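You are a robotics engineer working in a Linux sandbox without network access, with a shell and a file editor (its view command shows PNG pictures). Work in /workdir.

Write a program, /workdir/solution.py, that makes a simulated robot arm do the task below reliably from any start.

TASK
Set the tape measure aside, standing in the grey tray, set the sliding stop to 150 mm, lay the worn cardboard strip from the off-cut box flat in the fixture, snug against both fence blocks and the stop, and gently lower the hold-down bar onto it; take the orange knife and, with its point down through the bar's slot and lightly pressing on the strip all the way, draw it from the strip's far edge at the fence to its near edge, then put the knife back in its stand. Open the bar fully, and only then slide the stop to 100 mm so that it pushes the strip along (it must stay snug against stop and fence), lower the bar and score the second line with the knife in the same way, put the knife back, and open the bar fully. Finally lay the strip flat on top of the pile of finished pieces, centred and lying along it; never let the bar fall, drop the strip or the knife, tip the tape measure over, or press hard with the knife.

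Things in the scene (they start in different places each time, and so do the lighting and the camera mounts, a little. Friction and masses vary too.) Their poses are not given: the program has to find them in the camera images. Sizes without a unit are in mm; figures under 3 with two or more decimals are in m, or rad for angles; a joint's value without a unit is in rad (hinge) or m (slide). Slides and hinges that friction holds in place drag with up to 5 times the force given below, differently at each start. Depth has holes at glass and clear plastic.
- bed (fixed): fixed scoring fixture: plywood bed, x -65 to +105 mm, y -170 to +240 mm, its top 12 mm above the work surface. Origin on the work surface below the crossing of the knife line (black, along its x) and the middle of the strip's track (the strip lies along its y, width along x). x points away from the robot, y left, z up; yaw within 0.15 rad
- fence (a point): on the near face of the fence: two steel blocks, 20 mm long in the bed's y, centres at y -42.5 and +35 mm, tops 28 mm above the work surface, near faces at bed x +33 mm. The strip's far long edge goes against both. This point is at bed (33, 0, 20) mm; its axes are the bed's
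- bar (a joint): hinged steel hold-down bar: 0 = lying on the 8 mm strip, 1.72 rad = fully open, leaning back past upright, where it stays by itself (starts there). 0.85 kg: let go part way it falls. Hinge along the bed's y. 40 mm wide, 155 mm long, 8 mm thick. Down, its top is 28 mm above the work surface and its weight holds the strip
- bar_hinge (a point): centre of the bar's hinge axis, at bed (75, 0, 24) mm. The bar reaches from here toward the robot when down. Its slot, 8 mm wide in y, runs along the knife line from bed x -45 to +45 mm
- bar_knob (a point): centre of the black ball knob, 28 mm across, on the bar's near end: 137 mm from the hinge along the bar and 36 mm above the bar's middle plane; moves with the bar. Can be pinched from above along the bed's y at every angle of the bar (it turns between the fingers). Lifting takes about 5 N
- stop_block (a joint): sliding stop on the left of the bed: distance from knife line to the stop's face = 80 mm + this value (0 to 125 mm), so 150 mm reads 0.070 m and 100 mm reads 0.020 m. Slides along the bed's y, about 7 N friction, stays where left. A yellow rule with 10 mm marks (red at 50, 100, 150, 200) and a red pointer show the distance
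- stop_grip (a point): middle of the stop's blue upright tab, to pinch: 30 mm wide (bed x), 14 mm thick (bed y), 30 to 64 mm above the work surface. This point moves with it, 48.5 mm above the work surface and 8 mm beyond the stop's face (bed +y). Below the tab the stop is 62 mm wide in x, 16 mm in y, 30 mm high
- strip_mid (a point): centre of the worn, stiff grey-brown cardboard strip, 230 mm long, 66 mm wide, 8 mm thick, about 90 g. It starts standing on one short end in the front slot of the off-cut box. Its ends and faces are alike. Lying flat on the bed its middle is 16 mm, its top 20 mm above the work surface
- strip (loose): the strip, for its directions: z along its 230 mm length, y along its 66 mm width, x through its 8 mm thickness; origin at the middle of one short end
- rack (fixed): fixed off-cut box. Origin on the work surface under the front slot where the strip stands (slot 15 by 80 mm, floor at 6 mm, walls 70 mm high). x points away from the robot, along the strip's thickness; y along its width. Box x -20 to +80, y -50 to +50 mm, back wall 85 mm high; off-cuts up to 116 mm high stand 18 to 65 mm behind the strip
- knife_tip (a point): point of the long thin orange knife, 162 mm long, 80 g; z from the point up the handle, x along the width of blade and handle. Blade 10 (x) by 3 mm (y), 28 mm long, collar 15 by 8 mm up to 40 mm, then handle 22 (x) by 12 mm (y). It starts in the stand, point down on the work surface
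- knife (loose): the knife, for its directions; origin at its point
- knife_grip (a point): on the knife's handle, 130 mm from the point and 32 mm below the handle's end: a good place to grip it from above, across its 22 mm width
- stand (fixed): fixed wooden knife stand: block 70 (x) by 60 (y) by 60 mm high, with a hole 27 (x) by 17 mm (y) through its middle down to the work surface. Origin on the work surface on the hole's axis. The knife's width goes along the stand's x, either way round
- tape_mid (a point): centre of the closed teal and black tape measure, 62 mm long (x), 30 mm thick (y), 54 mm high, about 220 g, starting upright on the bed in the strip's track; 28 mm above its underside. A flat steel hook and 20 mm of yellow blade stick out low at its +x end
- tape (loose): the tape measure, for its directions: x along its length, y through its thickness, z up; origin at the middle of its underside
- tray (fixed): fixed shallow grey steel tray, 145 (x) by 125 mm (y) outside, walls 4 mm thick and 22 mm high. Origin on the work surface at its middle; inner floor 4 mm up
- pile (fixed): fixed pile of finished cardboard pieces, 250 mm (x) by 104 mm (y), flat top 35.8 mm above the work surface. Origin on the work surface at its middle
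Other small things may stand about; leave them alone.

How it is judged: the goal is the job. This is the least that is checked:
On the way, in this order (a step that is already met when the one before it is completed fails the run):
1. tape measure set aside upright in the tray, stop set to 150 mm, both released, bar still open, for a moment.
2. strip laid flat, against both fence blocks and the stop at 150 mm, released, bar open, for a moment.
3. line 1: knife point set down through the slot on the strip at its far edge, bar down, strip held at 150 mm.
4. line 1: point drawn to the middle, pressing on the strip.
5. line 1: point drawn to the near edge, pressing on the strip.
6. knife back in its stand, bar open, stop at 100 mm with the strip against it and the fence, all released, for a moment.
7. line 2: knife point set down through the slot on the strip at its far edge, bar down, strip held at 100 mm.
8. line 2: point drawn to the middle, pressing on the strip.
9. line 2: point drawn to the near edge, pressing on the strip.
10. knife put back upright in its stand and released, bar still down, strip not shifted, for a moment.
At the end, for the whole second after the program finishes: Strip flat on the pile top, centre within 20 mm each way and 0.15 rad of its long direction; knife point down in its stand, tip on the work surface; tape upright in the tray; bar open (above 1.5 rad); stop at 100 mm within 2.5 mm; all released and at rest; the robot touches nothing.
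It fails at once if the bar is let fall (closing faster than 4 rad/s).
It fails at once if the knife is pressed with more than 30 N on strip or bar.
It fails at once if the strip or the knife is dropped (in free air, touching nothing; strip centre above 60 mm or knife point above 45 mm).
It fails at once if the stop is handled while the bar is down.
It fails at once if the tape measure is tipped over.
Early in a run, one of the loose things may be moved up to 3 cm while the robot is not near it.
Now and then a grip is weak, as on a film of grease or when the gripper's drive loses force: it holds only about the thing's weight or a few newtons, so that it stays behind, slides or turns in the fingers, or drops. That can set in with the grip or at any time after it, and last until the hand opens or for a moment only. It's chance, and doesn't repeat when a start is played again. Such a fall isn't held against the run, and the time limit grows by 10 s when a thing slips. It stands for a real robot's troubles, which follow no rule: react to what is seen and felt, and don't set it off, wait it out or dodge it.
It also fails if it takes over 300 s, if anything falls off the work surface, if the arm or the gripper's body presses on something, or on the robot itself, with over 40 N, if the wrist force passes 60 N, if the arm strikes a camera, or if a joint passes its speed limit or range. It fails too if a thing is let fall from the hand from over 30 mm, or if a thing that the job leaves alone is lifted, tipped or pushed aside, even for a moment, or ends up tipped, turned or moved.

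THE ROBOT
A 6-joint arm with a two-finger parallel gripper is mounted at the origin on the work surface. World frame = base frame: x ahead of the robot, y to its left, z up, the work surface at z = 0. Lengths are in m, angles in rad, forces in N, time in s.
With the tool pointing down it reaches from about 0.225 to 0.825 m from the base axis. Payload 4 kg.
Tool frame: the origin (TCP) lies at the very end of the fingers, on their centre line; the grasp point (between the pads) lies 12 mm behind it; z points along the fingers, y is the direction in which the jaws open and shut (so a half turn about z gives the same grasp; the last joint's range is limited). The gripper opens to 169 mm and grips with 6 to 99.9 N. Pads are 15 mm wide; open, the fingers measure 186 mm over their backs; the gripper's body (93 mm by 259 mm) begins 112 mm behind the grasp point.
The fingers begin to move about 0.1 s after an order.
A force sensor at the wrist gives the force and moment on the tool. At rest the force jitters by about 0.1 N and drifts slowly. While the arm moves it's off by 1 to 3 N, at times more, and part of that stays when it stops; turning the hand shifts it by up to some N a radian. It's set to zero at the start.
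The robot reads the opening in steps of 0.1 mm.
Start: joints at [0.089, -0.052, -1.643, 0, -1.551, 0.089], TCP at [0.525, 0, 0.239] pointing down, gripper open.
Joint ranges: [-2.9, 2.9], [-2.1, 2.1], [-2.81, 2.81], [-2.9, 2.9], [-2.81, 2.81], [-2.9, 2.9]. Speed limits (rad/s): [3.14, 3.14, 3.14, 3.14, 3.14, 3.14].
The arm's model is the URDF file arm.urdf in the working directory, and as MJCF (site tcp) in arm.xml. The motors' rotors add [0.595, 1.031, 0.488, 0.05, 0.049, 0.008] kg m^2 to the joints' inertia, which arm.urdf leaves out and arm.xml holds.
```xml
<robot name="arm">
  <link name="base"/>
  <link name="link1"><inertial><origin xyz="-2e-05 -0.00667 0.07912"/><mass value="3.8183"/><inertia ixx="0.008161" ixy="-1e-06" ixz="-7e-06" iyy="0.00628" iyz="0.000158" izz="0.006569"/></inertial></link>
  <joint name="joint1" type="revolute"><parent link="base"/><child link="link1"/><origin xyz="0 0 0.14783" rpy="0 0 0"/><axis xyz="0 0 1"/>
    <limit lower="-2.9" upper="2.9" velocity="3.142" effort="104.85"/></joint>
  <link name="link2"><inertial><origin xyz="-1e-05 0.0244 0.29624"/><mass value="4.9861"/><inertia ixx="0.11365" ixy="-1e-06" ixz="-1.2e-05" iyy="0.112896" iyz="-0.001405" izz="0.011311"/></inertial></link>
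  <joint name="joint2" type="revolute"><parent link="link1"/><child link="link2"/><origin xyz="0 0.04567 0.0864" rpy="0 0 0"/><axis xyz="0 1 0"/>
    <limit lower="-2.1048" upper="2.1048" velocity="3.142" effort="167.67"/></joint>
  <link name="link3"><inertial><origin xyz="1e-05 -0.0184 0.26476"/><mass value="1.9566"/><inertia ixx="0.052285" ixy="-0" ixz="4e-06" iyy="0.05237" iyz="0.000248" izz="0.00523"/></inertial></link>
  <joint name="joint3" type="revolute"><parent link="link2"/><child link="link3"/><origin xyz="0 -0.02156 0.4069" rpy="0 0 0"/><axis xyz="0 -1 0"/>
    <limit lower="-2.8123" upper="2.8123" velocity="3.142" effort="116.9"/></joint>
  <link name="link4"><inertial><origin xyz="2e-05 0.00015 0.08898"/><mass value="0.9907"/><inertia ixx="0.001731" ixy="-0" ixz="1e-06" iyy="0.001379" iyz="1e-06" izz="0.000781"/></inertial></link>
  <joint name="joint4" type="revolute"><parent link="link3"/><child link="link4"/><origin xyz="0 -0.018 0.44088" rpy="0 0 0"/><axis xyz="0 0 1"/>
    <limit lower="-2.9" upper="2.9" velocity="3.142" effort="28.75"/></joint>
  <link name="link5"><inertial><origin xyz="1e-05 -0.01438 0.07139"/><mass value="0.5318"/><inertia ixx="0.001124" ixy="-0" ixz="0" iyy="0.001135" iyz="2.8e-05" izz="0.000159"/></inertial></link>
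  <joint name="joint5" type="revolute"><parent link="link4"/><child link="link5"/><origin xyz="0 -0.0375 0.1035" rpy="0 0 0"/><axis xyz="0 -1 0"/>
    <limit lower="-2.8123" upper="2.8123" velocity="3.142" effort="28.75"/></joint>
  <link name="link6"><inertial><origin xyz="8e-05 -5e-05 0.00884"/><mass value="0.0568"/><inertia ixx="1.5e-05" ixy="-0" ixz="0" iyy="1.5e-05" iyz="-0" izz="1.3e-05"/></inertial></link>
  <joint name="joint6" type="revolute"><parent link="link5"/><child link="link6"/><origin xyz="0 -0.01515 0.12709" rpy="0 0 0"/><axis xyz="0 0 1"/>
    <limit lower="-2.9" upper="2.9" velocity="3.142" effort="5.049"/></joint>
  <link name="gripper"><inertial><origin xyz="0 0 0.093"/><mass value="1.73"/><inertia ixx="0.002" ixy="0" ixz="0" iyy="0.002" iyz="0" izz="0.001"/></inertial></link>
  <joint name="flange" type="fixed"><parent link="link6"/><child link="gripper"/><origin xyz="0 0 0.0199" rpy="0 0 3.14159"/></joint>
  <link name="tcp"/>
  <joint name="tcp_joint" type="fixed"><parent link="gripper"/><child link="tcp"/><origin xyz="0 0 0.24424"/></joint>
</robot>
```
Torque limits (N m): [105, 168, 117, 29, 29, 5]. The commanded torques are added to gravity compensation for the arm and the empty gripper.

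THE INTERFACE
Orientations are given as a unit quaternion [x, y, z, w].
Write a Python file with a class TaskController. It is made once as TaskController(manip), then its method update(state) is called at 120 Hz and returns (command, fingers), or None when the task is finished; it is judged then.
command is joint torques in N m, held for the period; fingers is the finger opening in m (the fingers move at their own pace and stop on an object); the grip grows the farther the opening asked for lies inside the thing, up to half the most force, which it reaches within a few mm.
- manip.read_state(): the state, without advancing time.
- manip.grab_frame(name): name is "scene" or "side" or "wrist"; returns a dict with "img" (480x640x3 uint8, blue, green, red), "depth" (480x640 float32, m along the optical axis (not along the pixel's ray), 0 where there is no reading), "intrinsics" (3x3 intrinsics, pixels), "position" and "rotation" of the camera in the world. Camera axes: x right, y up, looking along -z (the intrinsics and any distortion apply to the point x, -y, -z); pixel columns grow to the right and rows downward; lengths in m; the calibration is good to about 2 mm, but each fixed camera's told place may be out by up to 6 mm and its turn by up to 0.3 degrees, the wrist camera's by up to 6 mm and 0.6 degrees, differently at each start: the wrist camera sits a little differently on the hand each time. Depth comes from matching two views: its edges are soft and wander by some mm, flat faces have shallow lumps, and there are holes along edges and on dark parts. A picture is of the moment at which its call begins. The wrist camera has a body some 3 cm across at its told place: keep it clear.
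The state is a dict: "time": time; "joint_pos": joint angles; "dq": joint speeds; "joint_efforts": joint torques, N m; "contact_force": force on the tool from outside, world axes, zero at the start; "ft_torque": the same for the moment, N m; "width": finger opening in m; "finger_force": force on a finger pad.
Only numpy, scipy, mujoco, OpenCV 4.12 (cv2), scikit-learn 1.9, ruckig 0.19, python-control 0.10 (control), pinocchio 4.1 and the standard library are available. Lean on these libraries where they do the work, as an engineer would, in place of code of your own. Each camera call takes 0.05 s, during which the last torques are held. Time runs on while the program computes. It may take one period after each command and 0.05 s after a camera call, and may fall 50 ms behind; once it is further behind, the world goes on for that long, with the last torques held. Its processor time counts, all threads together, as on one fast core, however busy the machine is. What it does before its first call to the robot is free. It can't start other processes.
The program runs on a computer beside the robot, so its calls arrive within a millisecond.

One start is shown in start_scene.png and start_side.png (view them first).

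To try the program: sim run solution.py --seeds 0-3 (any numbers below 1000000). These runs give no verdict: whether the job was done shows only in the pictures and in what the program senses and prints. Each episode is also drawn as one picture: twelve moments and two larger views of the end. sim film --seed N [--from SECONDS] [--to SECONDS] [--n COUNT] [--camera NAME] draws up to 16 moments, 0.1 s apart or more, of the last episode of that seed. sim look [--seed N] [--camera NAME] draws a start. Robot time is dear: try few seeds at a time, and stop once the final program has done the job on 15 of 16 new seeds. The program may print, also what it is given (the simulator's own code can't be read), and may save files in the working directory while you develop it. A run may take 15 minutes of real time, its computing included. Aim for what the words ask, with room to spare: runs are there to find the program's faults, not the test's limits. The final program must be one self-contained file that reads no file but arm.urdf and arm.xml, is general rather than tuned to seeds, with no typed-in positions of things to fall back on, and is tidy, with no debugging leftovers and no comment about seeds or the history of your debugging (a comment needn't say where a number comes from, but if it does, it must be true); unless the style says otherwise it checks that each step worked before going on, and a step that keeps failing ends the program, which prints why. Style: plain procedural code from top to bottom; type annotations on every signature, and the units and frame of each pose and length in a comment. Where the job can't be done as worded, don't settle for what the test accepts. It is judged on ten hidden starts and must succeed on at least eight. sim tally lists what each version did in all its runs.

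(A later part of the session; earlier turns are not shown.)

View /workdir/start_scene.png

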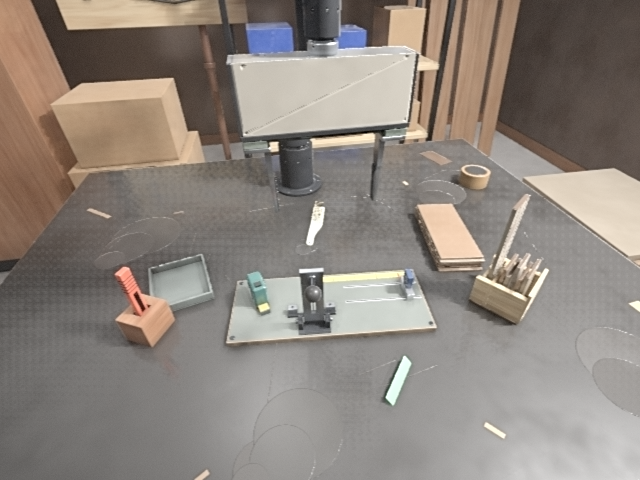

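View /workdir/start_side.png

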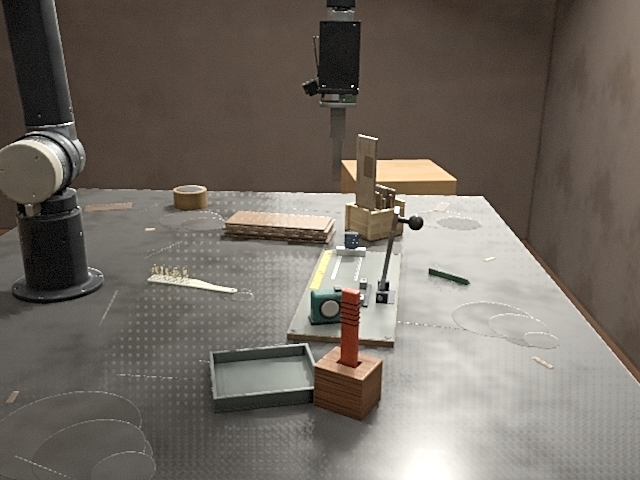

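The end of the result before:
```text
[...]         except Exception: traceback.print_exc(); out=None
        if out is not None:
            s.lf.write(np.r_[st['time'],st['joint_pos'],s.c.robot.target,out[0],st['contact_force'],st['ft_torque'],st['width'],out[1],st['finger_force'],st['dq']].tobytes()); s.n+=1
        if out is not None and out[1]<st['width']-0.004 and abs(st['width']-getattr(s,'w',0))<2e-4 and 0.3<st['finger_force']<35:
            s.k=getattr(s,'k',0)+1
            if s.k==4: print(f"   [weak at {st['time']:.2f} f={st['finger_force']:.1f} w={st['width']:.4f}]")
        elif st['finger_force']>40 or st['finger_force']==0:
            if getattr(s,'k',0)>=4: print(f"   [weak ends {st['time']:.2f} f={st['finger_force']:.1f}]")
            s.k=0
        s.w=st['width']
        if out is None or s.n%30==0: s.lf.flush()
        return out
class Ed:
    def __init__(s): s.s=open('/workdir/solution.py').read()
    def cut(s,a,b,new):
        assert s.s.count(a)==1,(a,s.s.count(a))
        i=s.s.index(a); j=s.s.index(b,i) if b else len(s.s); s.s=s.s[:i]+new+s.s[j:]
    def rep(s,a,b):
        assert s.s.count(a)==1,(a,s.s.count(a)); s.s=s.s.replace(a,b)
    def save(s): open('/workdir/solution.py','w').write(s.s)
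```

```bash
cd /workdir && sed -n 1400,1480p solution.py; awk 'length>120{print FILENAME": "FNR": "length}' solution.py; ls; du -sh dev/data; df -h /workdir | tail -1
```

```text
            break
    for _ in range(ATTEMPTS):
        if not (yield from carry(robot, load, scene.stand, level)):
            break
        if (yield from insert_knife(robot, scene.stand, load.grasp)):
            break
    else:
        raise JobError("the knife would not go back into its stand")
    yield from release(robot, 0.07)
    return scored


def score_line(robot: Robot, scene: Scene) -> Steps[None]:
    """Score one line, and see the knife back in its stand with its point on the work surface."""
    scored, spot = False, scene.stand[:3, 3]
    for _ in range(ATTEMPTS + 2):
        view = yield from look_down(robot, transform(scene.stand, [0, -0.03, 0]), heading(scene.stand) - np.pi / 2)
        knife = see_standing_knife(view, scene.stand)
        if knife is None:
            yield from rescue_knife(robot, scene, spot)
        elif scored and knife[2, 3] < 0.003:
            report(robot, f"the knife is in its stand, its point {knife[2, 3] * 1000:.1f} mm above the work surface")
            return
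        else:
            scored |= yield from use_knife(robot, scene, knife, not scored)
        spot = tool(robot)[:3, 3]
    raise JobError("the line could not be scored and the knife put back")


# ---------------------------------------------------------------- the job

def make_line(robot: Robot, scene: Scene, setting: float) -> Steps[None]:
    """With the bar open: set the stop to setting (m), seat the strip, clamp it, score it and open the bar."""
    for _ in range(ATTEMPTS):
        view = yield from set_stop(robot, scene, setting)
        if scene.strip_in_rack:
            points = surface_points(view)
            scene.fixture = points[(points[:, 2] > BED_TOP + 0.003) & near(points, scene.bed[:3, 3], 0.23)]
            scene.tall = scene.tall[~near(scene.tall, scene.strip_spot, 0.06) | (scene.tall[:, 2] < RACK_CONTENTS)]
        yield from seat_strip(robot, scene, setting)
        yield from swing_bar(robot, scene, 0.0)
        snug = yield from strip_still_snug(robot, scene, setting)
        if snug:
            yield from score_line(robot, scene)
            snug = yield from strip_still_snug(robot, scene, setting)
        yield from swing_bar(robot, scene, BAR_OPEN)
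        if snug:
            return
        report(robot, "the strip or the stop has shifted: starting this line again")
    raise JobError("the strip keeps shifting under the bar")


def do_job(robot: Robot) -> Steps[None]:
    scene = yield from survey(robot)
    yield from put_tape_aside(robot, scene)
    for setting in STOP_SETTINGS:
        yield from make_line(robot, scene, setting)
    yield from stack_strip(robot, scene)
    yield from set_stop(robot, scene, STOP_SETTINGS[-1], 0.0016)
    yield from wait(robot, 0.2)
    report(robot, "done")


class TaskController:
    def __init__(self, manip: Any) -> None:
        state = manip.read_state()
        self.robot = Robot(manip, state, np.array(state["joint_pos"]), state["width"])
        self.job = do_job(self.robot)

    def update(self, state: dict[str, Any]) -> Command | None:
        self.robot.state = state
        self.robot.forces.append(state["contact_force"])
        try:
            return next(self.job, None)
        except JobError as error:
            report(self.robot, f"giving up: {error}")
            return None
solution.py: 812: 122
solution.py: 827: 126
solution.py: 1048: 122
solution.py: 1189: 121
solution.py: 1269: 123
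solution.py: 1322: 123
arm.urdf
arm.xml
dev
pics
solution.py
start_scene.png
start_side.png
1.2G	dev/data
/dev/vda        252G  3.8G   78G   5% /
```

```bash
cd /workdir && PYTHONPATH=dev python - <<'E'
from ed import Ed
e=Ed()
e.rep('''        for tilt in (0.0, 0.2, 0.4):
            ends = [scene.bed @ hand(0, y + TAB_OFFSET, TAB_MIDDLE, 0, tilt) @ at(z=GRASP_DEPTH) for y in (face, setting)]
            options.append((ends, 0.02 * tilt, ends))
''','''        for tilt in (0.0, 0.2, 0.4, 0.6):
            pinch = hand(0, TAB_OFFSET, TAB_MIDDLE, 0, tilt) @ at(z=GRASP_DEPTH)  # bed frame, with the face at y = 0
            ends = [scene.bed @ at(0, y) @ pinch for y in (face, setting)]
            options.append((ends, 0.015 * tilt, ends))
''')
e.rep('''    beside_stand = ~np.all(np.abs(local[..., :2]) < STAND_SIZE / 2 + 0.004, axis=-1) | (local[..., 2] > STAND_TOP + 0.004)
    orange = coloured(view, (172, 11), 70) & beside_stand & (local[..., 2] > 0.006) & (local[..., 2] < 0.18)
''','''    on_stand = np.all(np.abs(local[..., :2]) < STAND_SIZE / 2 + 0.004, axis=-1) & (local[..., 2] <= STAND_TOP + 0.004)
    orange = coloured(view, (172, 11), 70) & ~on_stand & (local[..., 2] > 0.006) & (local[..., 2] < 0.18)
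''')
e.rep('''    blade = (beyond > 0.003) & (beyond < 0.03) & (np.abs(local[:, 1]) < 0.004) & (np.abs(local[:, 2] + depth / 4) < depth / 3)
''','''    in_line = (np.abs(local[:, 1]) < 0.004) & (np.abs(local[:, 2] + depth / 4) < depth / 3)
    blade = in_line & (beyond > 0.003) & (beyond < 0.03)
''')
e.rep('''def lay_strip(robot: Robot, scene: Scene, load: Load, places: list[tuple[Pose, float]], obstacles: Array) -> Steps[None]:''',
'''def lay_strip(robot: Robot, scene: Scene, load: Load, places: list[tuple[Pose, float]],
              obstacles: Array) -> Steps[None]:''')
e.rep('''f"the strip is {gaps[0] * 1000:.1f} mm from the fence and {gaps[1] * 1000:.1f} mm from the stop")''',
'''f"the strip is {gaps[0] * 1000:.1f} mm from the fence, {gaps[1] * 1000:.1f} mm from the stop")''')
e.rep('''    view = yield from look_down(robot, transform(seen[0], [0.09, 0, 0]), wrapped(heading(seen[0]) + np.pi / 2, np.pi), 0.2)
''','''    crosswise = wrapped(heading(seen[0]) + np.pi / 2, np.pi)
    view = yield from look_down(robot, transform(seen[0], [0.09, 0, 0]), crosswise, 0.2)
''')
e.save()
E
awk 'length>120{print FILENAME": "FNR": "length}' solution.py; python -c "import solution" ; time sim run dev/wrap.py --seeds 2,4 2>&1 | tail -70
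```

```text
seed 2: ran (158.18 s, 0.96 s of it while the program computed)
  peaks (forces smoothed over 0.04 s; joint_speed as a share of its limit): {'wrist_N': 13.31, 'joint_speed': 0.68}
  printed:
    /workdir/dev/data/r27607_ac8e
      8.3 s: found the fixture, the tray, the knife stand, the pile and the strip
     18.5 s: the tape measure stands in the tray, 1 mm from its middle
     26.6 s: the stop is at 149.8 mm
     47.5 s: the strip is 0.9 mm from the fence, 0.2 mm from the stop
     55.2 s: the bar is at 0.00 rad
     68.0 s: scored the line, pressing with 5.5 to 8.1 N
     75.6 s: the knife is in its stand, its point -0.3 mm above the work surface
     84.8 s: the bar is at 1.72 rad
     92.7 s: the stop is at 99.8 mm
     99.1 s: the strip is -0.1 mm from the fence, 0.0 mm from the stop
    106.8 s: the bar is at 0.00 rad
       [weak at 111.45 f=12.5 w=0.0219]
    111.5 s: the grip gave way while lifting: putting the thing back
       [weak ends 111.60 f=49.6]
    124.4 s: scored the line, pressing with 5.4 to 7.9 N
    132.1 s: the knife is in its stand, its point -0.2 mm above the work surface
    141.0 s: the bar is at 1.72 rad
    155.4 s: the strip lies on the pile, 0.6 mm off centre, turned 0.000 rad
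    156.6 s: the stop is at 99.8 mm
    156.9 s: done
seed 4: ran (155.12 s, 0.9 s of it while the program computed)
  peaks (forces smoothed over 0.04 s; joint_speed as a share of its limit): {'wrist_N': 13.52, 'joint_speed': 0.68}
  printed:
    /workdir/dev/data/r27607_3bea
      8.3 s: found the fixture, the tray, the knife stand, the pile and the strip
       [weak at 21.98 f=21.7 w=0.0299]
       [weak ends 22.02 f=49.7]
     26.8 s: the tape measure stands in the tray, 1 mm from its middle
     34.7 s: the stop is at 150.0 mm
     55.6 s: the strip is 0.4 mm from the fence, 0.2 mm from the stop
     63.3 s: the bar is at 0.00 rad
     76.0 s: scored the line, pressing with 5.2 to 8.6 N
     83.5 s: the knife is in its stand, its point 0.2 mm above the work surface
     92.6 s: the bar is at 1.72 rad
    100.4 s: the stop is at 100.3 mm
    101.5 s: the strip is 0.5 mm from the fence, 0.1 mm from the stop
    109.3 s: the bar is at 0.00 rad
    121.7 s: scored the line, pressing with 5.4 to 8.3 N
    129.2 s: the knife is in its stand, its point 0.2 mm above the work surface
    138.0 s: the bar is at 1.72 rad
    152.3 s: the strip lies on the pile, 1.2 mm off centre, turned 0.001 rad
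    153.6 s: the stop is at 100.6 mm
    153.8 s: done
seed 2 drawn, picture: /workdir/pics/film_17_2.png
seed 4 drawn, picture: /workdir/pics/film_17_4.png
2 run

real	2m16.192s
user	0m0.024s
sys	0m0.012s
```

View /workdir/pics/film_17_4.png

```bash
cd /workdir && sim film --seed 4 --from 9 --to 26 --n 16; cat dev/audit.py; python dev/audit.py r27607_3bea r27607_ac8e 2>&1 | tail -30
```

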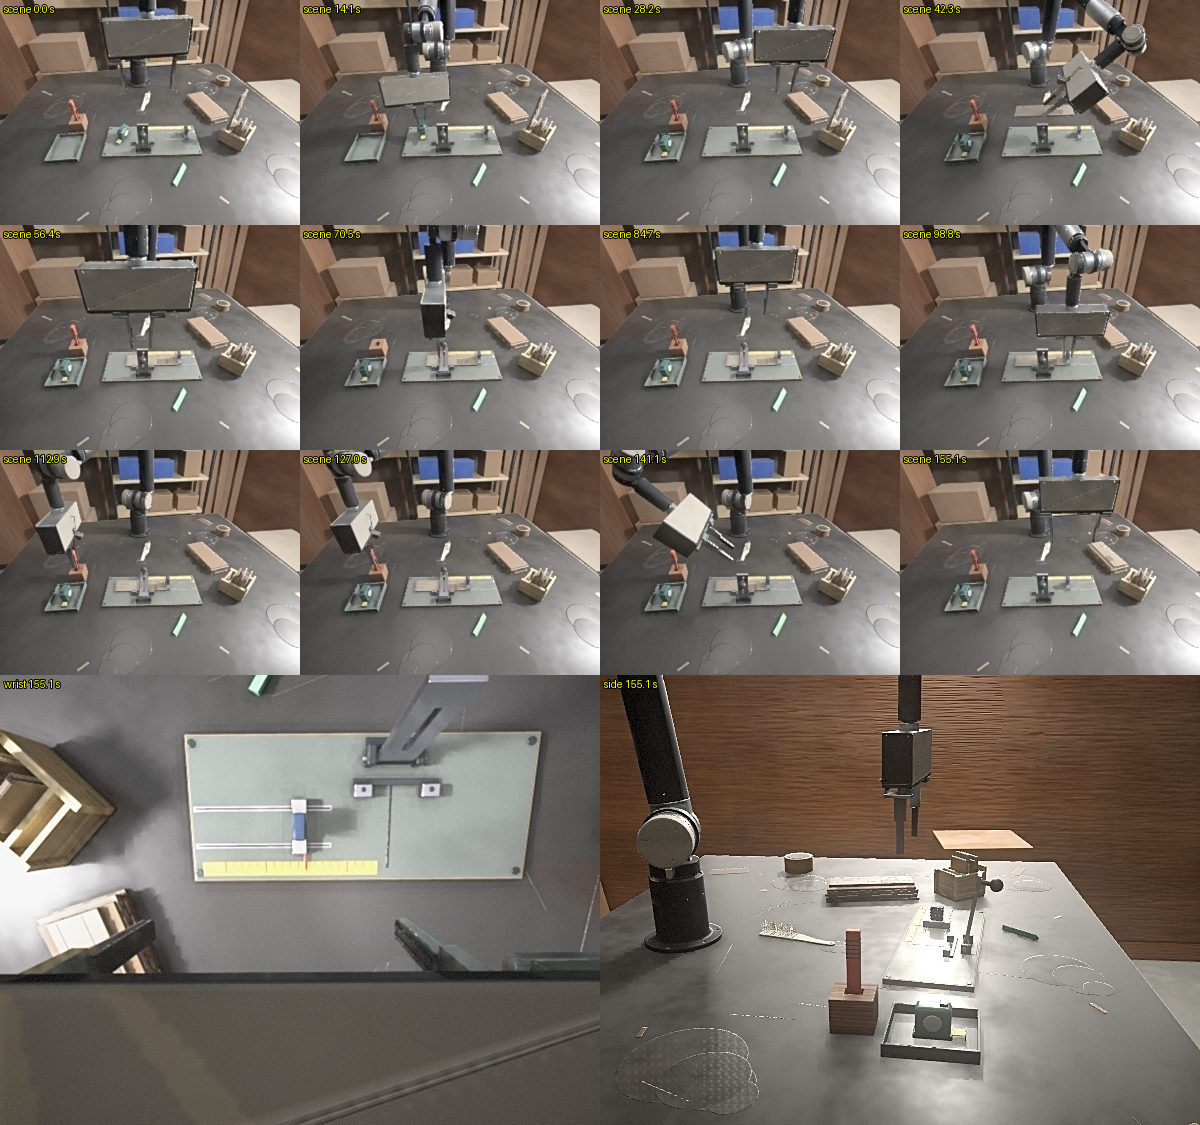

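```text
picture: /workdir/pics/part_3_4.png
from lib import *
def boxpts(pose,lo,hi,n=8):
    g=np.stack(np.meshgrid(*[np.linspace(a,b,max(2,int((b-a)/.008)+2)) for a,b in zip(lo,hi)]),-1).reshape(-1,3);return transform(pose,g)
for r in sys.argv[1:]:
    sc=scene_of(r);L=np.fromfile(glob.glob('dev/data/*'+r)[0]+'/log.bin');L=L[:len(L)//34*34].reshape(-1,34)[::6]
    bar=np.vstack([boxpts(sc.bed@at(*HINGE,pitch=1.69),(-.155,-.02,-.004),(0,.02,.004)),boxpts(at(*knob_centre(sc.bed,1.69)),(-.012,)*3,(.012,)*3)])
    knife=boxpts(sc.stand,(-.011,-.014,.06),(.011,.014,.162));rk=sc.tall[near(sc.tall,sc.strip_spot,.15)];strip=rk[rk[:,2]>.122];strip=np.vstack([strip,strip[strip[:,2]>.21]+[0,0,.011]]);rack=rk[rk[:,2]<.122];rack=rack[~near(rack,sc.strip_spot,.04)|(rack[:,2]<.08)]
    best={};opened=True;racked=True;knob=False;n=0
    def note(k,d,t): best[k]=min(best.get(k,(9,0)),(round(d*1e3),round(t,1)) ) if k in best else (round(d*1e3),round(t,1))
    for l in L:
        T=forward(l[1:7]);w=l[25];g=l[27]>5
        k=g and abs(w-.0266)<.0015
        if k and not knob: opened=not opened
        knob=k
        hs=g and abs(w-.065)<.003
        if hs: racked=False
        for name,P,on in(('bar',bar,opened and not k),('knife',knife,not(g and abs(w-.022)<.002)),('strip',strip,racked),('rack',rack,True)):
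            if not on: continue
            b,f=room(T,w,P);note(name+' body',b,l[0])
            if not(name=='bar' and abs(w-.04)<.035 and near(T[:3,3],knob_centre(sc.bed,1.7),.02)) and not(name=='knife' and near(T[:3,3],sc.stand[:3,3],.02)) and not(name in('strip','rack') and abs(w-.068)<.008 and l[0]<45): note(name+' fingers',f,l[0])
            if hs and name in('bar','knife','rack') and not near(T[:3,3],sc.strip_spot,.03):
                if not hasattr(sc,'n'): sc.n=0
                gr=strip_grasp(0,-np.pi/4 if l[0]<60 else np.pi/4);note(name+' held',box_distance(transform(gr@inverse(T),P),(-STRIP_SIZE/2,STRIP_SIZE/2)),l[0])
    print(r,best,'\n   joint margin',(np.array([2.9,2.1,2.81,2.9,2.81,2.9])-abs(L[:,1:7]).max(0)).round(2),'q5 max',L[:,5].max().round(2))
  0.0 s: found the fixture, the tray, the knife stand, the pile and the strip
r27607_3bea {'bar body': (24, np.float64(12.0)), 'bar fingers': (26, np.float64(142.2)), 'knife body': (38, np.float64(21.5)), 'knife fingers': (38, np.float64(65.8)), 'strip body': (36, np.float64(29.5)), 'strip fingers': (90, np.float64(36.5)), 'rack body': (89, np.float64(30.5)), 'rack fingers': (140, np.float64(30.4)), 'bar held': (39, np.float64(142.8)), 'knife held': (174, np.float64(144.1)), 'rack held': (19, np.float64(39.5))} 
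   joint margin [1.49 1.46 0.21 1.84 1.04 0.69] q5 max -0.36
  0.0 s: found the fixture, the tray, the knife stand, the pile and the strip
r27607_ac8e {'bar body': (20, np.float64(12.3)), 'bar fingers': (26, np.float64(145.2)), 'knife body': (51, np.float64(144.6)), 'knife fingers': (37, np.float64(114.4)), 'strip body': (43, np.float64(21.1)), 'strip fingers': (95, np.float64(28.3)), 'rack body': (92, np.float64(22.1)), 'rack fingers': (146, np.float64(22.0)), 'bar held': (38, np.float64(145.8)), 'knife held': (179, np.float64(146.5)), 'rack held': (26, np.float64(31.4))} 
   joint margin [1.45 1.53 0.26 1.87 1.05 0.66] q5 max -0.32
```

View /workdir/pics/part_3_4.png

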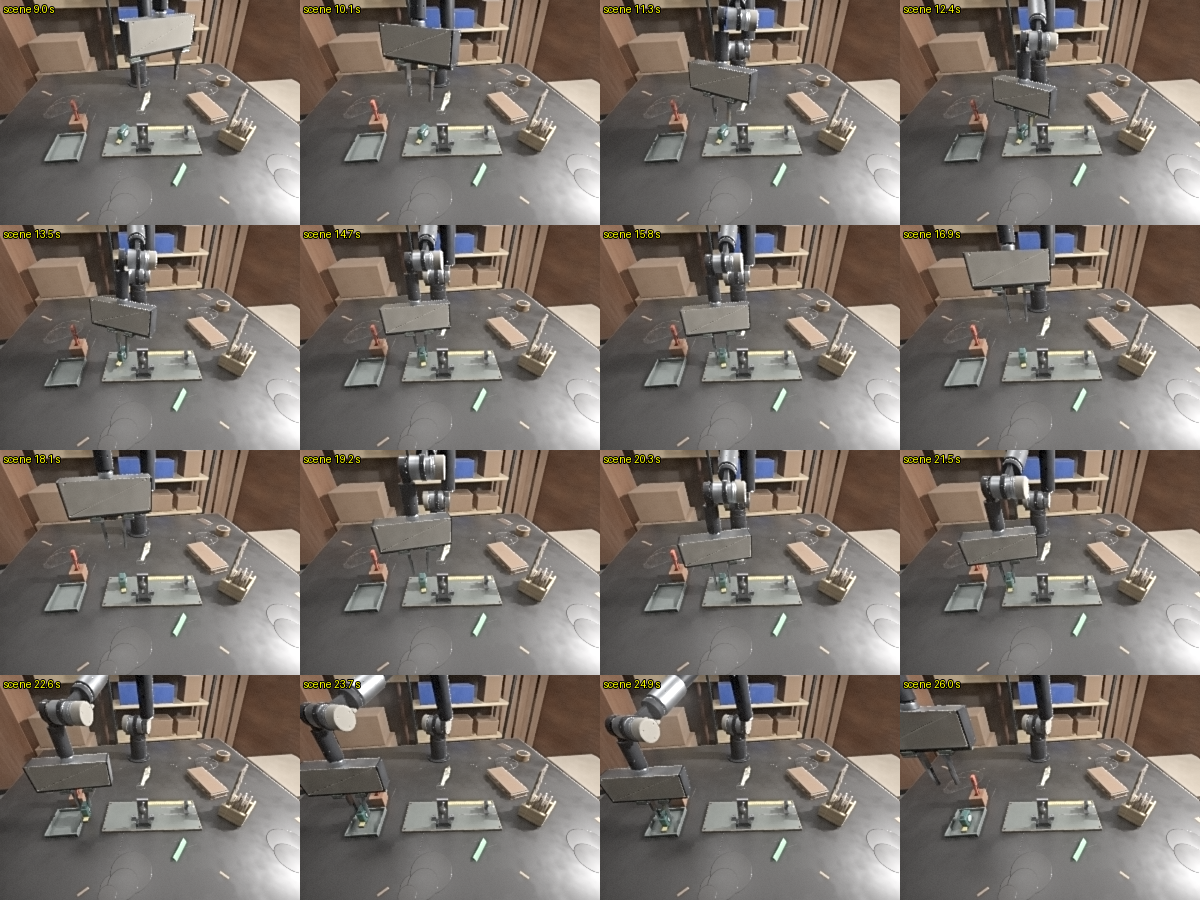

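```bash
cd /workdir && PYTHONPATH=dev python - <<'E'
from ed import Ed
e=Ed()
def doc(sig,text):
    e.rep(sig+"\n", sig+'\n    """'+text+'"""\n')
doc("def rigid(rotation: Array, position: Array) -> Pose:","Pose from a rotation matrix and a position (m), both in the same frame.")
doc("def raised(pose: Pose, height: float) -> Pose:","The pose shifted by height (m) along the z of the frame it is given in.")
doc("def transform(pose: Pose, points: Array) -> Array:","Points (m) from the pose's own frame into the frame it is given in.")
doc("def heading(pose: Pose) -> float:","Angle (rad) of the pose's x about the z of the frame it is given in.")
doc("def forward(joints: Array) -> Pose:","Tool pose (m, world) for joint angles (rad).")
doc("def jacobian(joints: Array) -> Array:","From joint speeds to the TCP's linear and angular velocity, world axes.")
doc("def tool(robot: Robot) -> Pose:","The tool's measured pose (m, world).")
doc("def wrist_force(robot: Robot) -> Array:","Smoothed force on the tool (N, world axes).")
doc("def within_reach(points: Array) -> Array:","Mask of the points (m, world) in the working area ahead of the robot.")
doc("def knob_centre(bed: Pose, angle: float) -> Array:","Centre of the knob (m, world) with the bar at angle (rad).")
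doc("def put_tape_aside(robot: Robot, scene: Scene) -> Steps[None]:","Move the tape measure until it is seen standing in the tray.")
doc("def stack_strip(robot: Robot, scene: Scene) -> Steps[None]:","Move the strip until it is seen lying flat and centred along the pile.")
e.rep('''    along, rise, pull, left, loads = 0.0, 0.0, 0.0, length, []
''','''    along, lift, left = 0.0, 0.0, length  # m: the target's progress and height change, the TCP's way to go
    pull, loads = 0.0, []  # N
''')
e.rep("abs(rise) > 0.004","abs(lift) > 0.004")
e.rep("            rise += np.clip","            lift += np.clip")
e.rep("[0, 0, rise])","[0, 0, lift])")
e.rep('''    opening, low = 0.055, 0.031  # m: between''','''    opening, low = 0.055, 0.031  # m: between''')
e.rep('''        grasp = hand(0, 0, 0.014, 0, tilt)
''','''        grasp = hand(0, 0, 0.014, 0, tilt)  # tape frame
''')
e.rep('''    face, opening = setting, 0.034
''','''    face, opening = setting, 0.034  # m: bed frame y; between the fingers
''')
e.rep('''    angle, width = BAR_OPEN - goal, 2 * KNOB_RADIUS
''','''    angle, width = BAR_OPEN - goal, 2 * KNOB_RADIUS  # rad, m
''')
e.rep('''    tips = BED_TOP + 0.002
''','''    tips = BED_TOP + 0.002  # m, height of the nudging fingertips
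''')
e.rep('''    middles = [y for y in''','''    # Bed frame y (m) to lay the strip's middle at, short of the stop.
    middles = [y for y in''')
e.rep('''            end = setting - STRIP_SIZE[0] - PAD_HALF_WIDTH
''','''            end = setting - STRIP_SIZE[0] - PAD_HALF_WIDTH  # m, bed frame y
''')
e.rep('''            edge = FENCE_X - STRIP_SIZE[1] - PAD_HALF_WIDTH
''','''            edge = FENCE_X - STRIP_SIZE[1] - PAD_HALF_WIDTH  # m, bed frame x
''')
e.rep('''    grasp, scored = hand(0, 0, KNIFE_GRIP, -np.pi / 2), False
''','''    grasp = hand(0, 0, KNIFE_GRIP, -np.pi / 2)  # knife frame
    scored = False
''')
e.rep('''    start = scene.bed @ at(FENCE_X - EDGE_MARGIN, 0, BED_TOP + STRIP_SIZE[2])
''','''    start = scene.bed @ at(FENCE_X - EDGE_MARGIN, 0, BED_TOP + STRIP_SIZE[2])  # the knife where the line begins
''')
e.rep('''    cell, corner, shape = 0.004, np.array([0.0, -0.9]), (226, 451)
''','''    cell, corner, shape = 0.004, np.array([0.0, -0.9]), (226, 451)  # height map: m; m, world; cells
''')
e.save()
E
awk 'length>120{print FILENAME": "FNR": "length}' solution.py
python - <<'E'
import ast,re
src=open('/workdir/solution.py').read();t=ast.parse(src)
for n in ast.walk(t):
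    if isinstance(n,ast.FunctionDef):
        if n.returns is None or any(a.annotation is None and a.arg!='self' for a in n.args.args): print('annot',n.name)
        if len(re.findall(r'\b'+n.name+r'\b',src))<2: print('unused fn',n.name)
names=set()
for n in t.body:
    if isinstance(n,ast.Assign):
        for x in ast.walk(n.targets[0]):
            if isinstance(x,ast.Name): names.add(x.id)
    if isinstance(n,(ast.Import,ast.ImportFrom)): names|={a.asname or a.name for a in n.names}
print([n for n in names if len(re.findall(r'\b'+n+r'\b',src))<2])
E
grep -n -i "seed\|debug\|todo" solution.py; time sim run solution.py --seeds 100-103 2>&1 | tail -110
```

```text
unused fn __init__
[]
seed 100: ran (159.47 s, 0.88 s of it while the program computed)
  peaks (forces smoothed over 0.04 s; joint_speed as a share of its limit): {'wrist_N': 13.93, 'joint_speed': 0.68}
  printed:
      8.4 s: found the fixture, the tray, the knife stand, the pile and the strip
     18.6 s: the tape measure stands in the tray, 0 mm from its middle
     26.2 s: the stop is at 150.3 mm
     53.0 s: the strip is -0.1 mm from the fence, 0.1 mm from the stop
     60.8 s: the bar is at 0.00 rad
     74.5 s: scored the line, pressing with 5.2 to 8.0 N
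     82.2 s: the knife is in its stand, its point 0.0 mm above the work surface
     91.4 s: the bar is at 1.72 rad
     99.2 s: the stop is at 100.0 mm
    100.4 s: the strip is -0.1 mm from the fence, 0.1 mm from the stop
    108.1 s: the bar is at 0.00 rad
    112.7 s: the grip gave way while lifting: putting the thing back
    125.7 s: scored the line, pressing with 5.3 to 8.1 N
    133.4 s: the knife is in its stand, its point -0.0 mm above the work surface
    142.3 s: the bar is at 1.72 rad
    156.7 s: the strip lies on the pile, 0.6 mm off centre, turned 0.001 rad
    157.9 s: the stop is at 100.3 mm
    158.2 s: done
seed 101: ran (152.93 s, 0.91 s of it while the program computed)
  peaks (forces smoothed over 0.04 s; joint_speed as a share of its limit): {'wrist_N': 13.92, 'joint_speed': 0.68}
  printed:
      8.3 s: found the fixture, the tray, the knife stand, the pile and the strip
     18.3 s: the tape measure stands in the tray, 1 mm from its middle
     26.2 s: the stop is at 150.3 mm
     52.6 s: the strip is 0.1 mm from the fence, 0.3 mm from the stop
     60.4 s: the bar is at 0.00 rad
     73.2 s: scored the line, pressing with 5.2 to 8.2 N
     80.9 s: the knife is in its stand, its point 0.1 mm above the work surface
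     90.0 s: the bar is at 1.72 rad
     97.8 s: the stop is at 100.1 mm
     99.0 s: the strip is 0.1 mm from the fence, 0.3 mm from the stop
    106.7 s: the bar is at 0.00 rad
    119.4 s: scored the line, pressing with 5.5 to 7.9 N
    127.1 s: the knife is in its stand, its point -0.1 mm above the work surface
    135.9 s: the bar is at 1.72 rad
    150.2 s: the strip lies on the pile, 1.6 mm off centre, turned 0.000 rad
    151.4 s: the stop is at 100.2 mm
    151.6 s: done
seed 102: ran (152.3 s, 0.93 s of it while the program computed)
  peaks (forces smoothed over 0.04 s; joint_speed as a share of its limit): {'wrist_N': 13.3, 'joint_speed': 0.68}
  printed:
      8.4 s: found the fixture, the tray, the knife stand, the pile and the strip
     18.3 s: the tape measure stands in the tray, 0 mm from its middle
     26.1 s: the stop is at 150.3 mm
     52.9 s: the strip is 0.0 mm from the fence, 0.7 mm from the stop
     60.5 s: the bar is at 0.00 rad
     73.2 s: scored the line, pressing with 5.4 to 7.6 N
     80.7 s: the knife is in its stand, its point 0.4 mm above the work surface
     89.8 s: the bar is at 1.72 rad
     97.6 s: the stop is at 100.1 mm
     98.7 s: the strip is -0.2 mm from the fence, 0.7 mm from the stop
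    106.5 s: the bar is at 0.00 rad
    118.9 s: scored the line, pressing with 5.5 to 8.3 N
    126.4 s: the knife is in its stand, its point 0.3 mm above the work surface
    135.2 s: the bar is at 1.72 rad
    149.5 s: the strip lies on the pile, 1.0 mm off centre, turned 0.001 rad
    150.8 s: the stop is at 100.5 mm
    151.0 s: done
seed 103: ran (152.14 s, 0.94 s of it while the program computed)
  peaks (forces smoothed over 0.04 s; joint_speed as a share of its limit): {'wrist_N': 13.47, 'joint_speed': 0.68}
  printed:
      8.4 s: found the fixture, the tray, the knife stand, the pile and the strip
     13.1 s: the grip gave way while lifting: putting the thing back
     24.1 s: the tape measure stands in the tray, 1 mm from its middle
     32.3 s: the stop is at 150.3 mm
     53.0 s: the strip is 0.6 mm from the fence, 0.3 mm from the stop
     60.7 s: the bar is at 0.00 rad
     73.3 s: scored the line, pressing with 5.4 to 8.1 N
     80.8 s: the knife is in its stand, its point 0.3 mm above the work surface
     89.8 s: the bar is at 1.72 rad
     97.5 s: the stop is at 100.1 mm
     98.7 s: the strip is 0.8 mm from the fence, 0.1 mm from the stop
    106.4 s: the bar is at 0.00 rad
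    118.8 s: scored the line, pressing with 5.4 to 8.2 N
    126.2 s: the knife is in its stand, its point 0.3 mm above the work surface
    134.9 s: the bar is at 1.72 rad
    149.3 s: the strip lies on the pile, 1.4 mm off centre, turned 0.000 rad
    150.6 s: the stop is at 100.6 mm
    150.8 s: done
seed 100 drawn, picture: /workdir/pics/film_21_100.png
seed 101 drawn, picture: /workdir/pics/film_21_101.png
seed 102 drawn, picture: /workdir/pics/film_21_102.png
seed 103 drawn, picture: /workdir/pics/film_21_103.png
4 run

real	2m31.397s
user	0m0.029s
sys	0m0.004s
```

View /workdir/pics/film_21_100.png

View /workdir/pics/film_21_101.png

View /workdir/pics/film_21_102.png

View /workdir/pics/film_21_103.png

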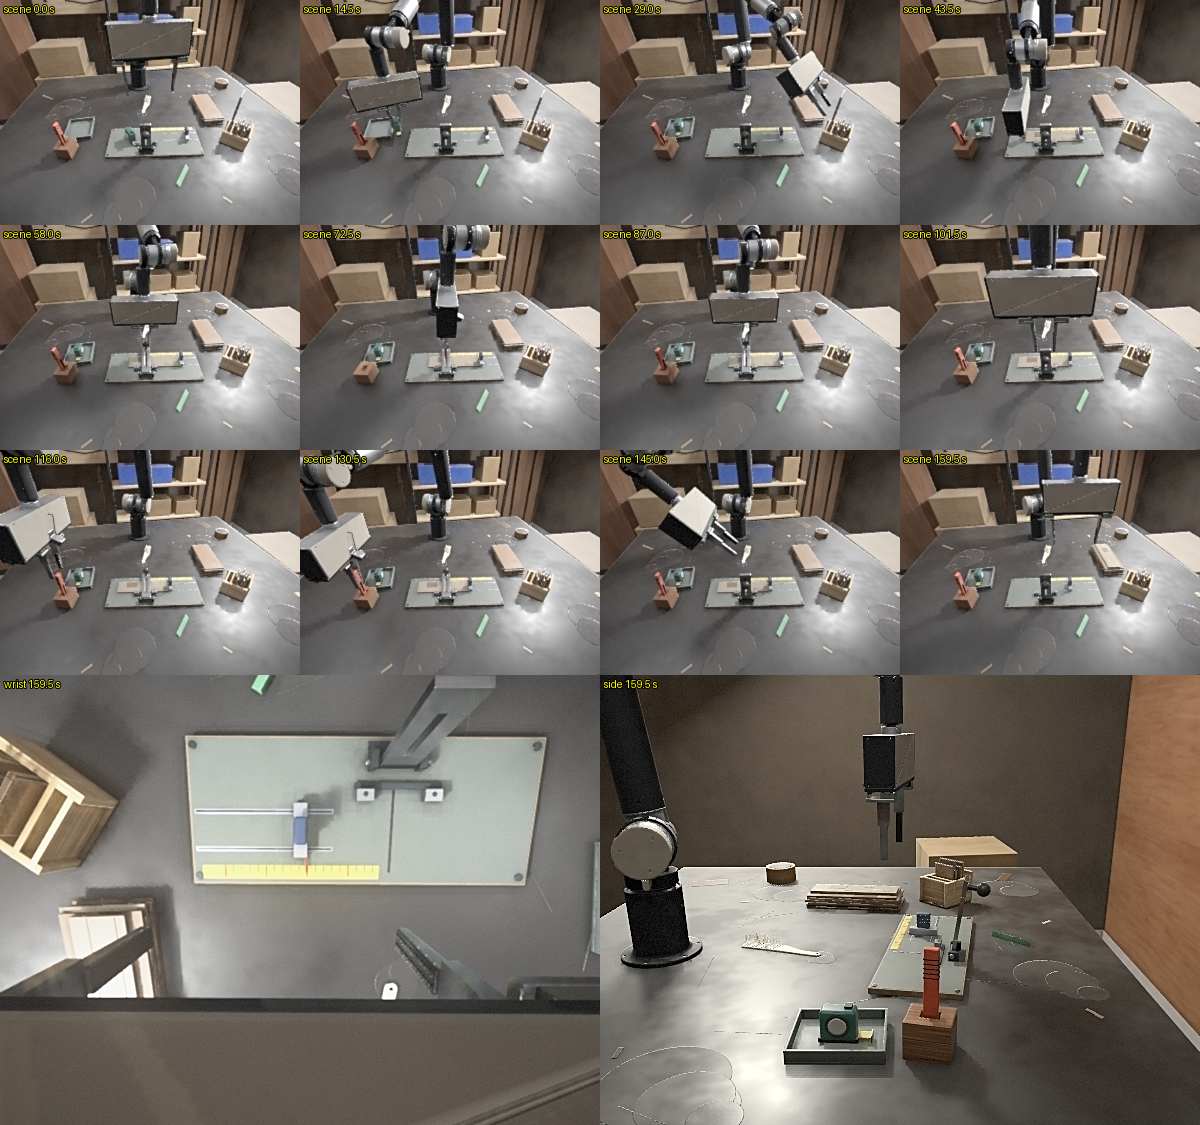

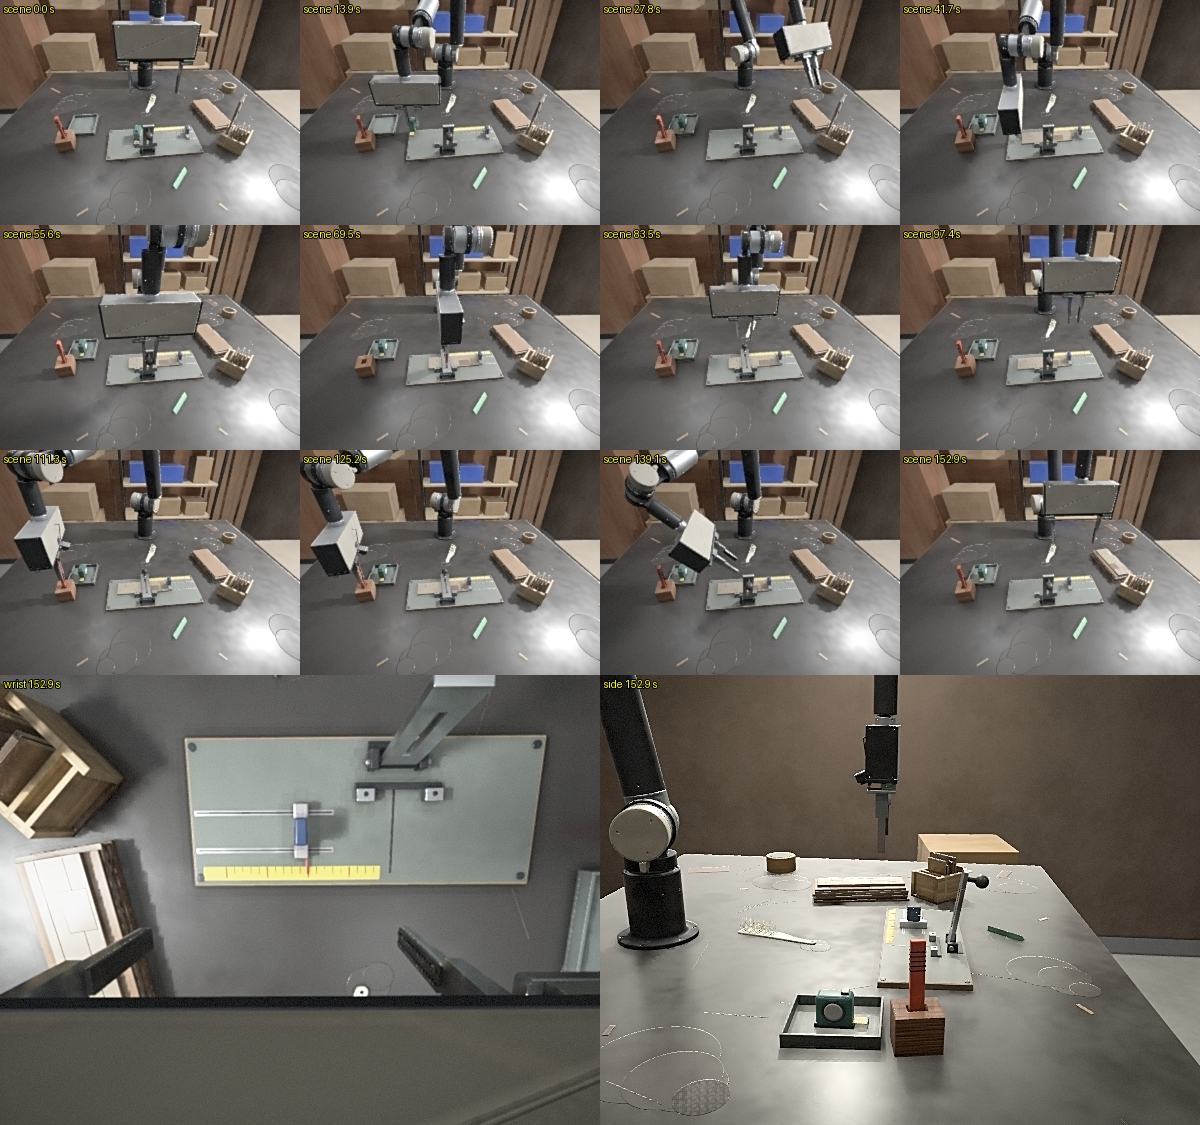

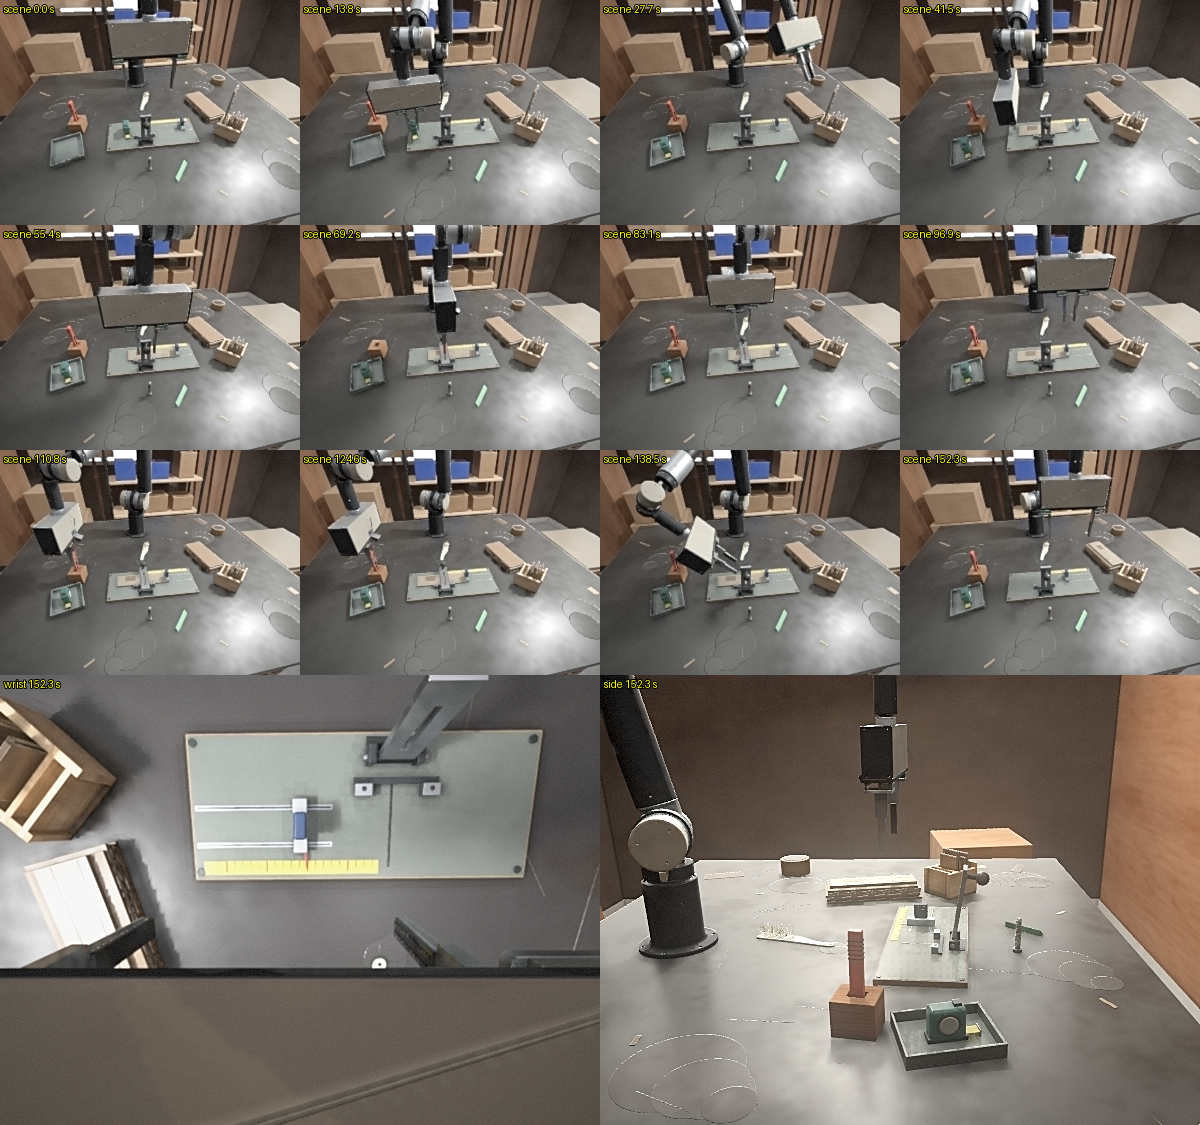

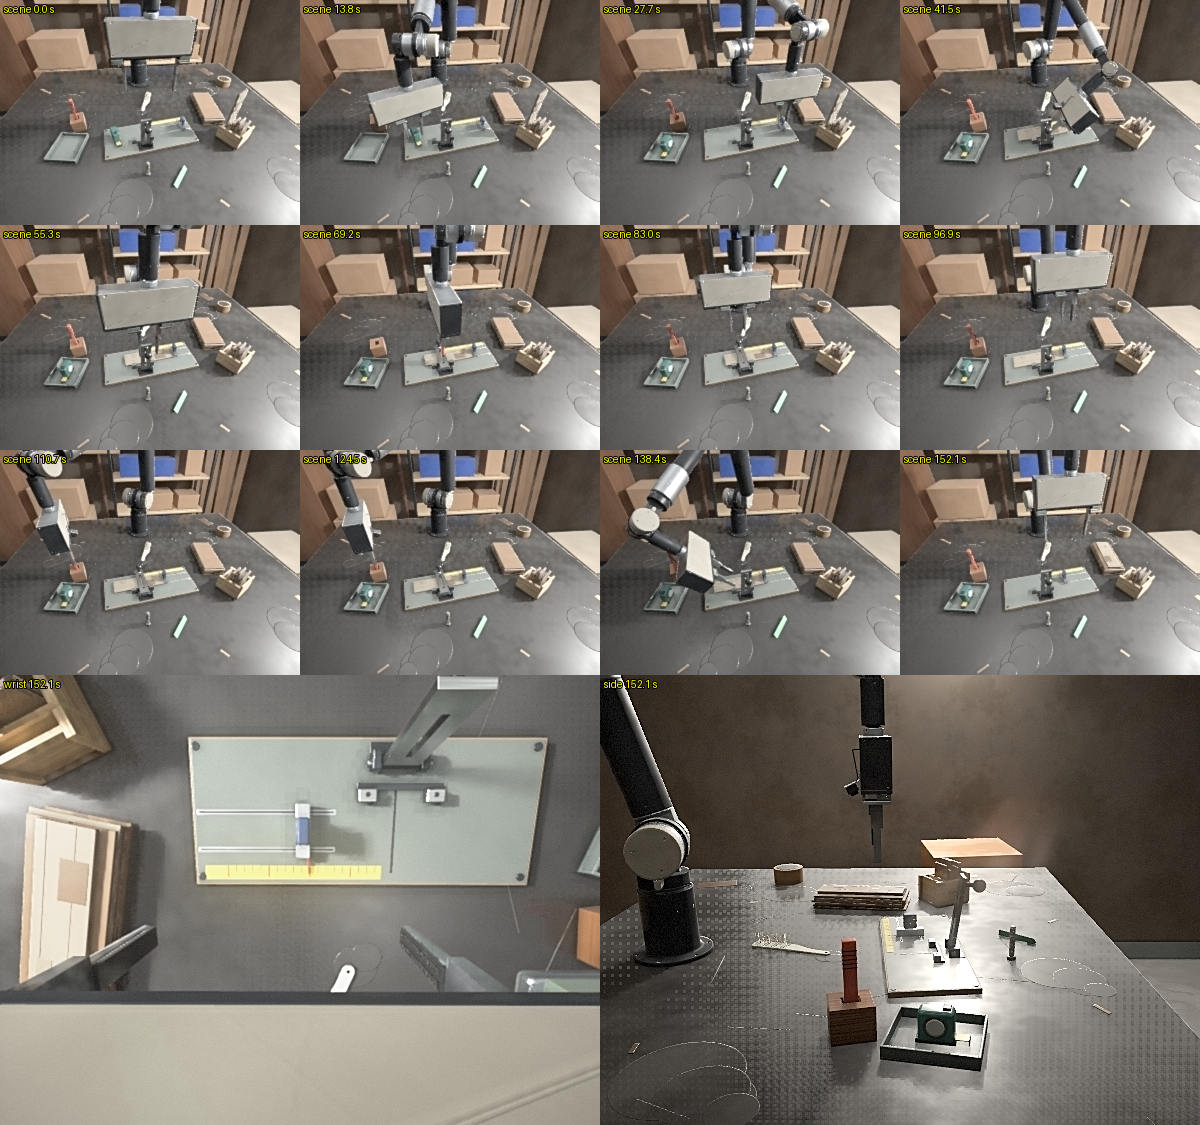

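```bash
cd /workdir && sim run solution.py --seeds 104-107 2>&1 | tail -130
```

```text
seed 104: ran (153.8 s, 0.89 s of it while the program computed)
  peaks (forces smoothed over 0.04 s; joint_speed as a share of its limit): {'wrist_N': 13.34, 'joint_speed': 0.68}
  printed:
      8.3 s: found the fixture, the tray, the knife stand, the pile and the strip
     18.1 s: the tape measure stands in the tray, 0 mm from its middle
     26.3 s: the stop is at 149.8 mm
     53.2 s: the strip is -0.1 mm from the fence, 0.6 mm from the stop
     60.9 s: the bar is at 0.00 rad
     73.7 s: scored the line, pressing with 5.4 to 8.0 N
     81.4 s: the knife is in its stand, its point -0.1 mm above the work surface
     90.6 s: the bar is at 1.72 rad
     98.4 s: the stop is at 100.3 mm
     99.5 s: the strip is 0.1 mm from the fence, 0.3 mm from the stop
    107.2 s: the bar is at 0.00 rad
    120.0 s: scored the line, pressing with 5.4 to 8.3 N
    127.7 s: the knife is in its stand, its point -0.3 mm above the work surface
    136.6 s: the bar is at 1.72 rad
    151.0 s: the strip lies on the pile, 0.7 mm off centre, turned 0.000 rad
    152.2 s: the stop is at 99.6 mm
    152.5 s: done
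seed 105: ran (164.0 s, 1.15 s of it while the program computed)
  peaks (forces smoothed over 0.04 s; joint_speed as a share of its limit): {'wrist_N': 51.8, 'joint_speed': 0.68}
  printed:
      8.4 s: found the fixture, the tray, the knife stand, the pile and the strip
     18.3 s: the tape measure stands in the tray, 1 mm from its middle
     26.6 s: the stop is at 150.5 mm
     64.0 s: the strip is 0.1 mm from the fence, 0.2 mm from the stop
     71.7 s: the bar is at 0.00 rad
     84.5 s: scored the line, pressing with 5.1 to 8.2 N
     92.1 s: the knife is in its stand, its point 0.2 mm above the work surface
    101.2 s: the bar is at 1.72 rad
    109.0 s: the stop is at 100.1 mm
    110.1 s: the strip is 0.2 mm from the fence, 0.5 mm from the stop
    117.9 s: the bar is at 0.00 rad
    130.6 s: scored the line, pressing with 5.1 to 8.1 N
    138.2 s: the knife is in its stand, its point 0.2 mm above the work surface
    146.9 s: the bar is at 1.72 rad
    161.2 s: the strip lies on the pile, 0.6 mm off centre, turned 0.002 rad
    162.4 s: the stop is at 100.3 mm
    162.7 s: done
seed 106: ran (154.2 s, 0.9 s of it while the program computed)
  peaks (forces smoothed over 0.04 s; joint_speed as a share of its limit): {'wrist_N': 13.91, 'joint_speed': 0.68}
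  printed:
      8.3 s: found the fixture, the tray, the knife stand, the pile and the strip
     18.3 s: the tape measure stands in the tray, 3 mm from its middle
     26.6 s: the stop is at 150.5 mm
     53.8 s: the strip is -0.0 mm from the fence, 0.4 mm from the stop
     61.6 s: the bar is at -0.00 rad
     74.2 s: scored the line, pressing with 5.5 to 8.3 N
     81.8 s: the knife is in its stand, its point 0.3 mm above the work surface
     91.1 s: the bar is at 1.72 rad
     98.9 s: the stop is at 100.4 mm
    100.0 s: the strip is 0.1 mm from the fence, 0.6 mm from the stop
    107.8 s: the bar is at 0.00 rad
    120.4 s: scored the line, pressing with 5.1 to 8.2 N
    128.1 s: the knife is in its stand, its point 0.2 mm above the work surface
    137.0 s: the bar is at 1.72 rad
    151.4 s: the strip lies on the pile, 0.8 mm off centre, turned 0.001 rad
    152.7 s: the stop is at 100.0 mm
    152.9 s: done
seed 107: ran (153.61 s, 0.92 s of it while the program computed)
  peaks (forces smoothed over 0.04 s; joint_speed as a share of its limit): {'wrist_N': 14.04, 'joint_speed': 0.69}
  printed:
      8.3 s: found the fixture, the tray, the knife stand, the pile and the strip
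     18.6 s: the tape measure stands in the tray, 0 mm from its middle
     26.5 s: the stop is at 150.4 mm
     52.9 s: the strip is -0.3 mm from the fence, 0.1 mm from the stop
     60.5 s: the bar is at 0.00 rad
     73.4 s: scored the line, pressing with 5.4 to 8.1 N
     81.2 s: the knife is in its stand, its point -0.6 mm above the work surface
     90.4 s: the bar is at 1.72 rad
     98.2 s: the stop is at 100.6 mm
     99.3 s: the strip is -0.2 mm from the fence, -0.6 mm from the stop
    107.1 s: the bar is at -0.00 rad
    119.8 s: scored the line, pressing with 5.3 to 7.9 N
    127.6 s: the knife is in its stand, its point -0.6 mm above the work surface
    136.5 s: the bar is at 1.72 rad
    150.8 s: the strip lies on the pile, 0.6 mm off centre, turned 0.003 rad
    152.1 s: the stop is at 100.9 mm
    152.3 s: done
seed 104 drawn, picture: /workdir/pics/film_25_104.png
seed 105 drawn, picture: /workdir/pics/film_25_105.png
seed 106 drawn, picture: /workdir/pics/film_25_106.png
seed 107 drawn, picture: /workdir/pics/film_25_107.png
4 run
```

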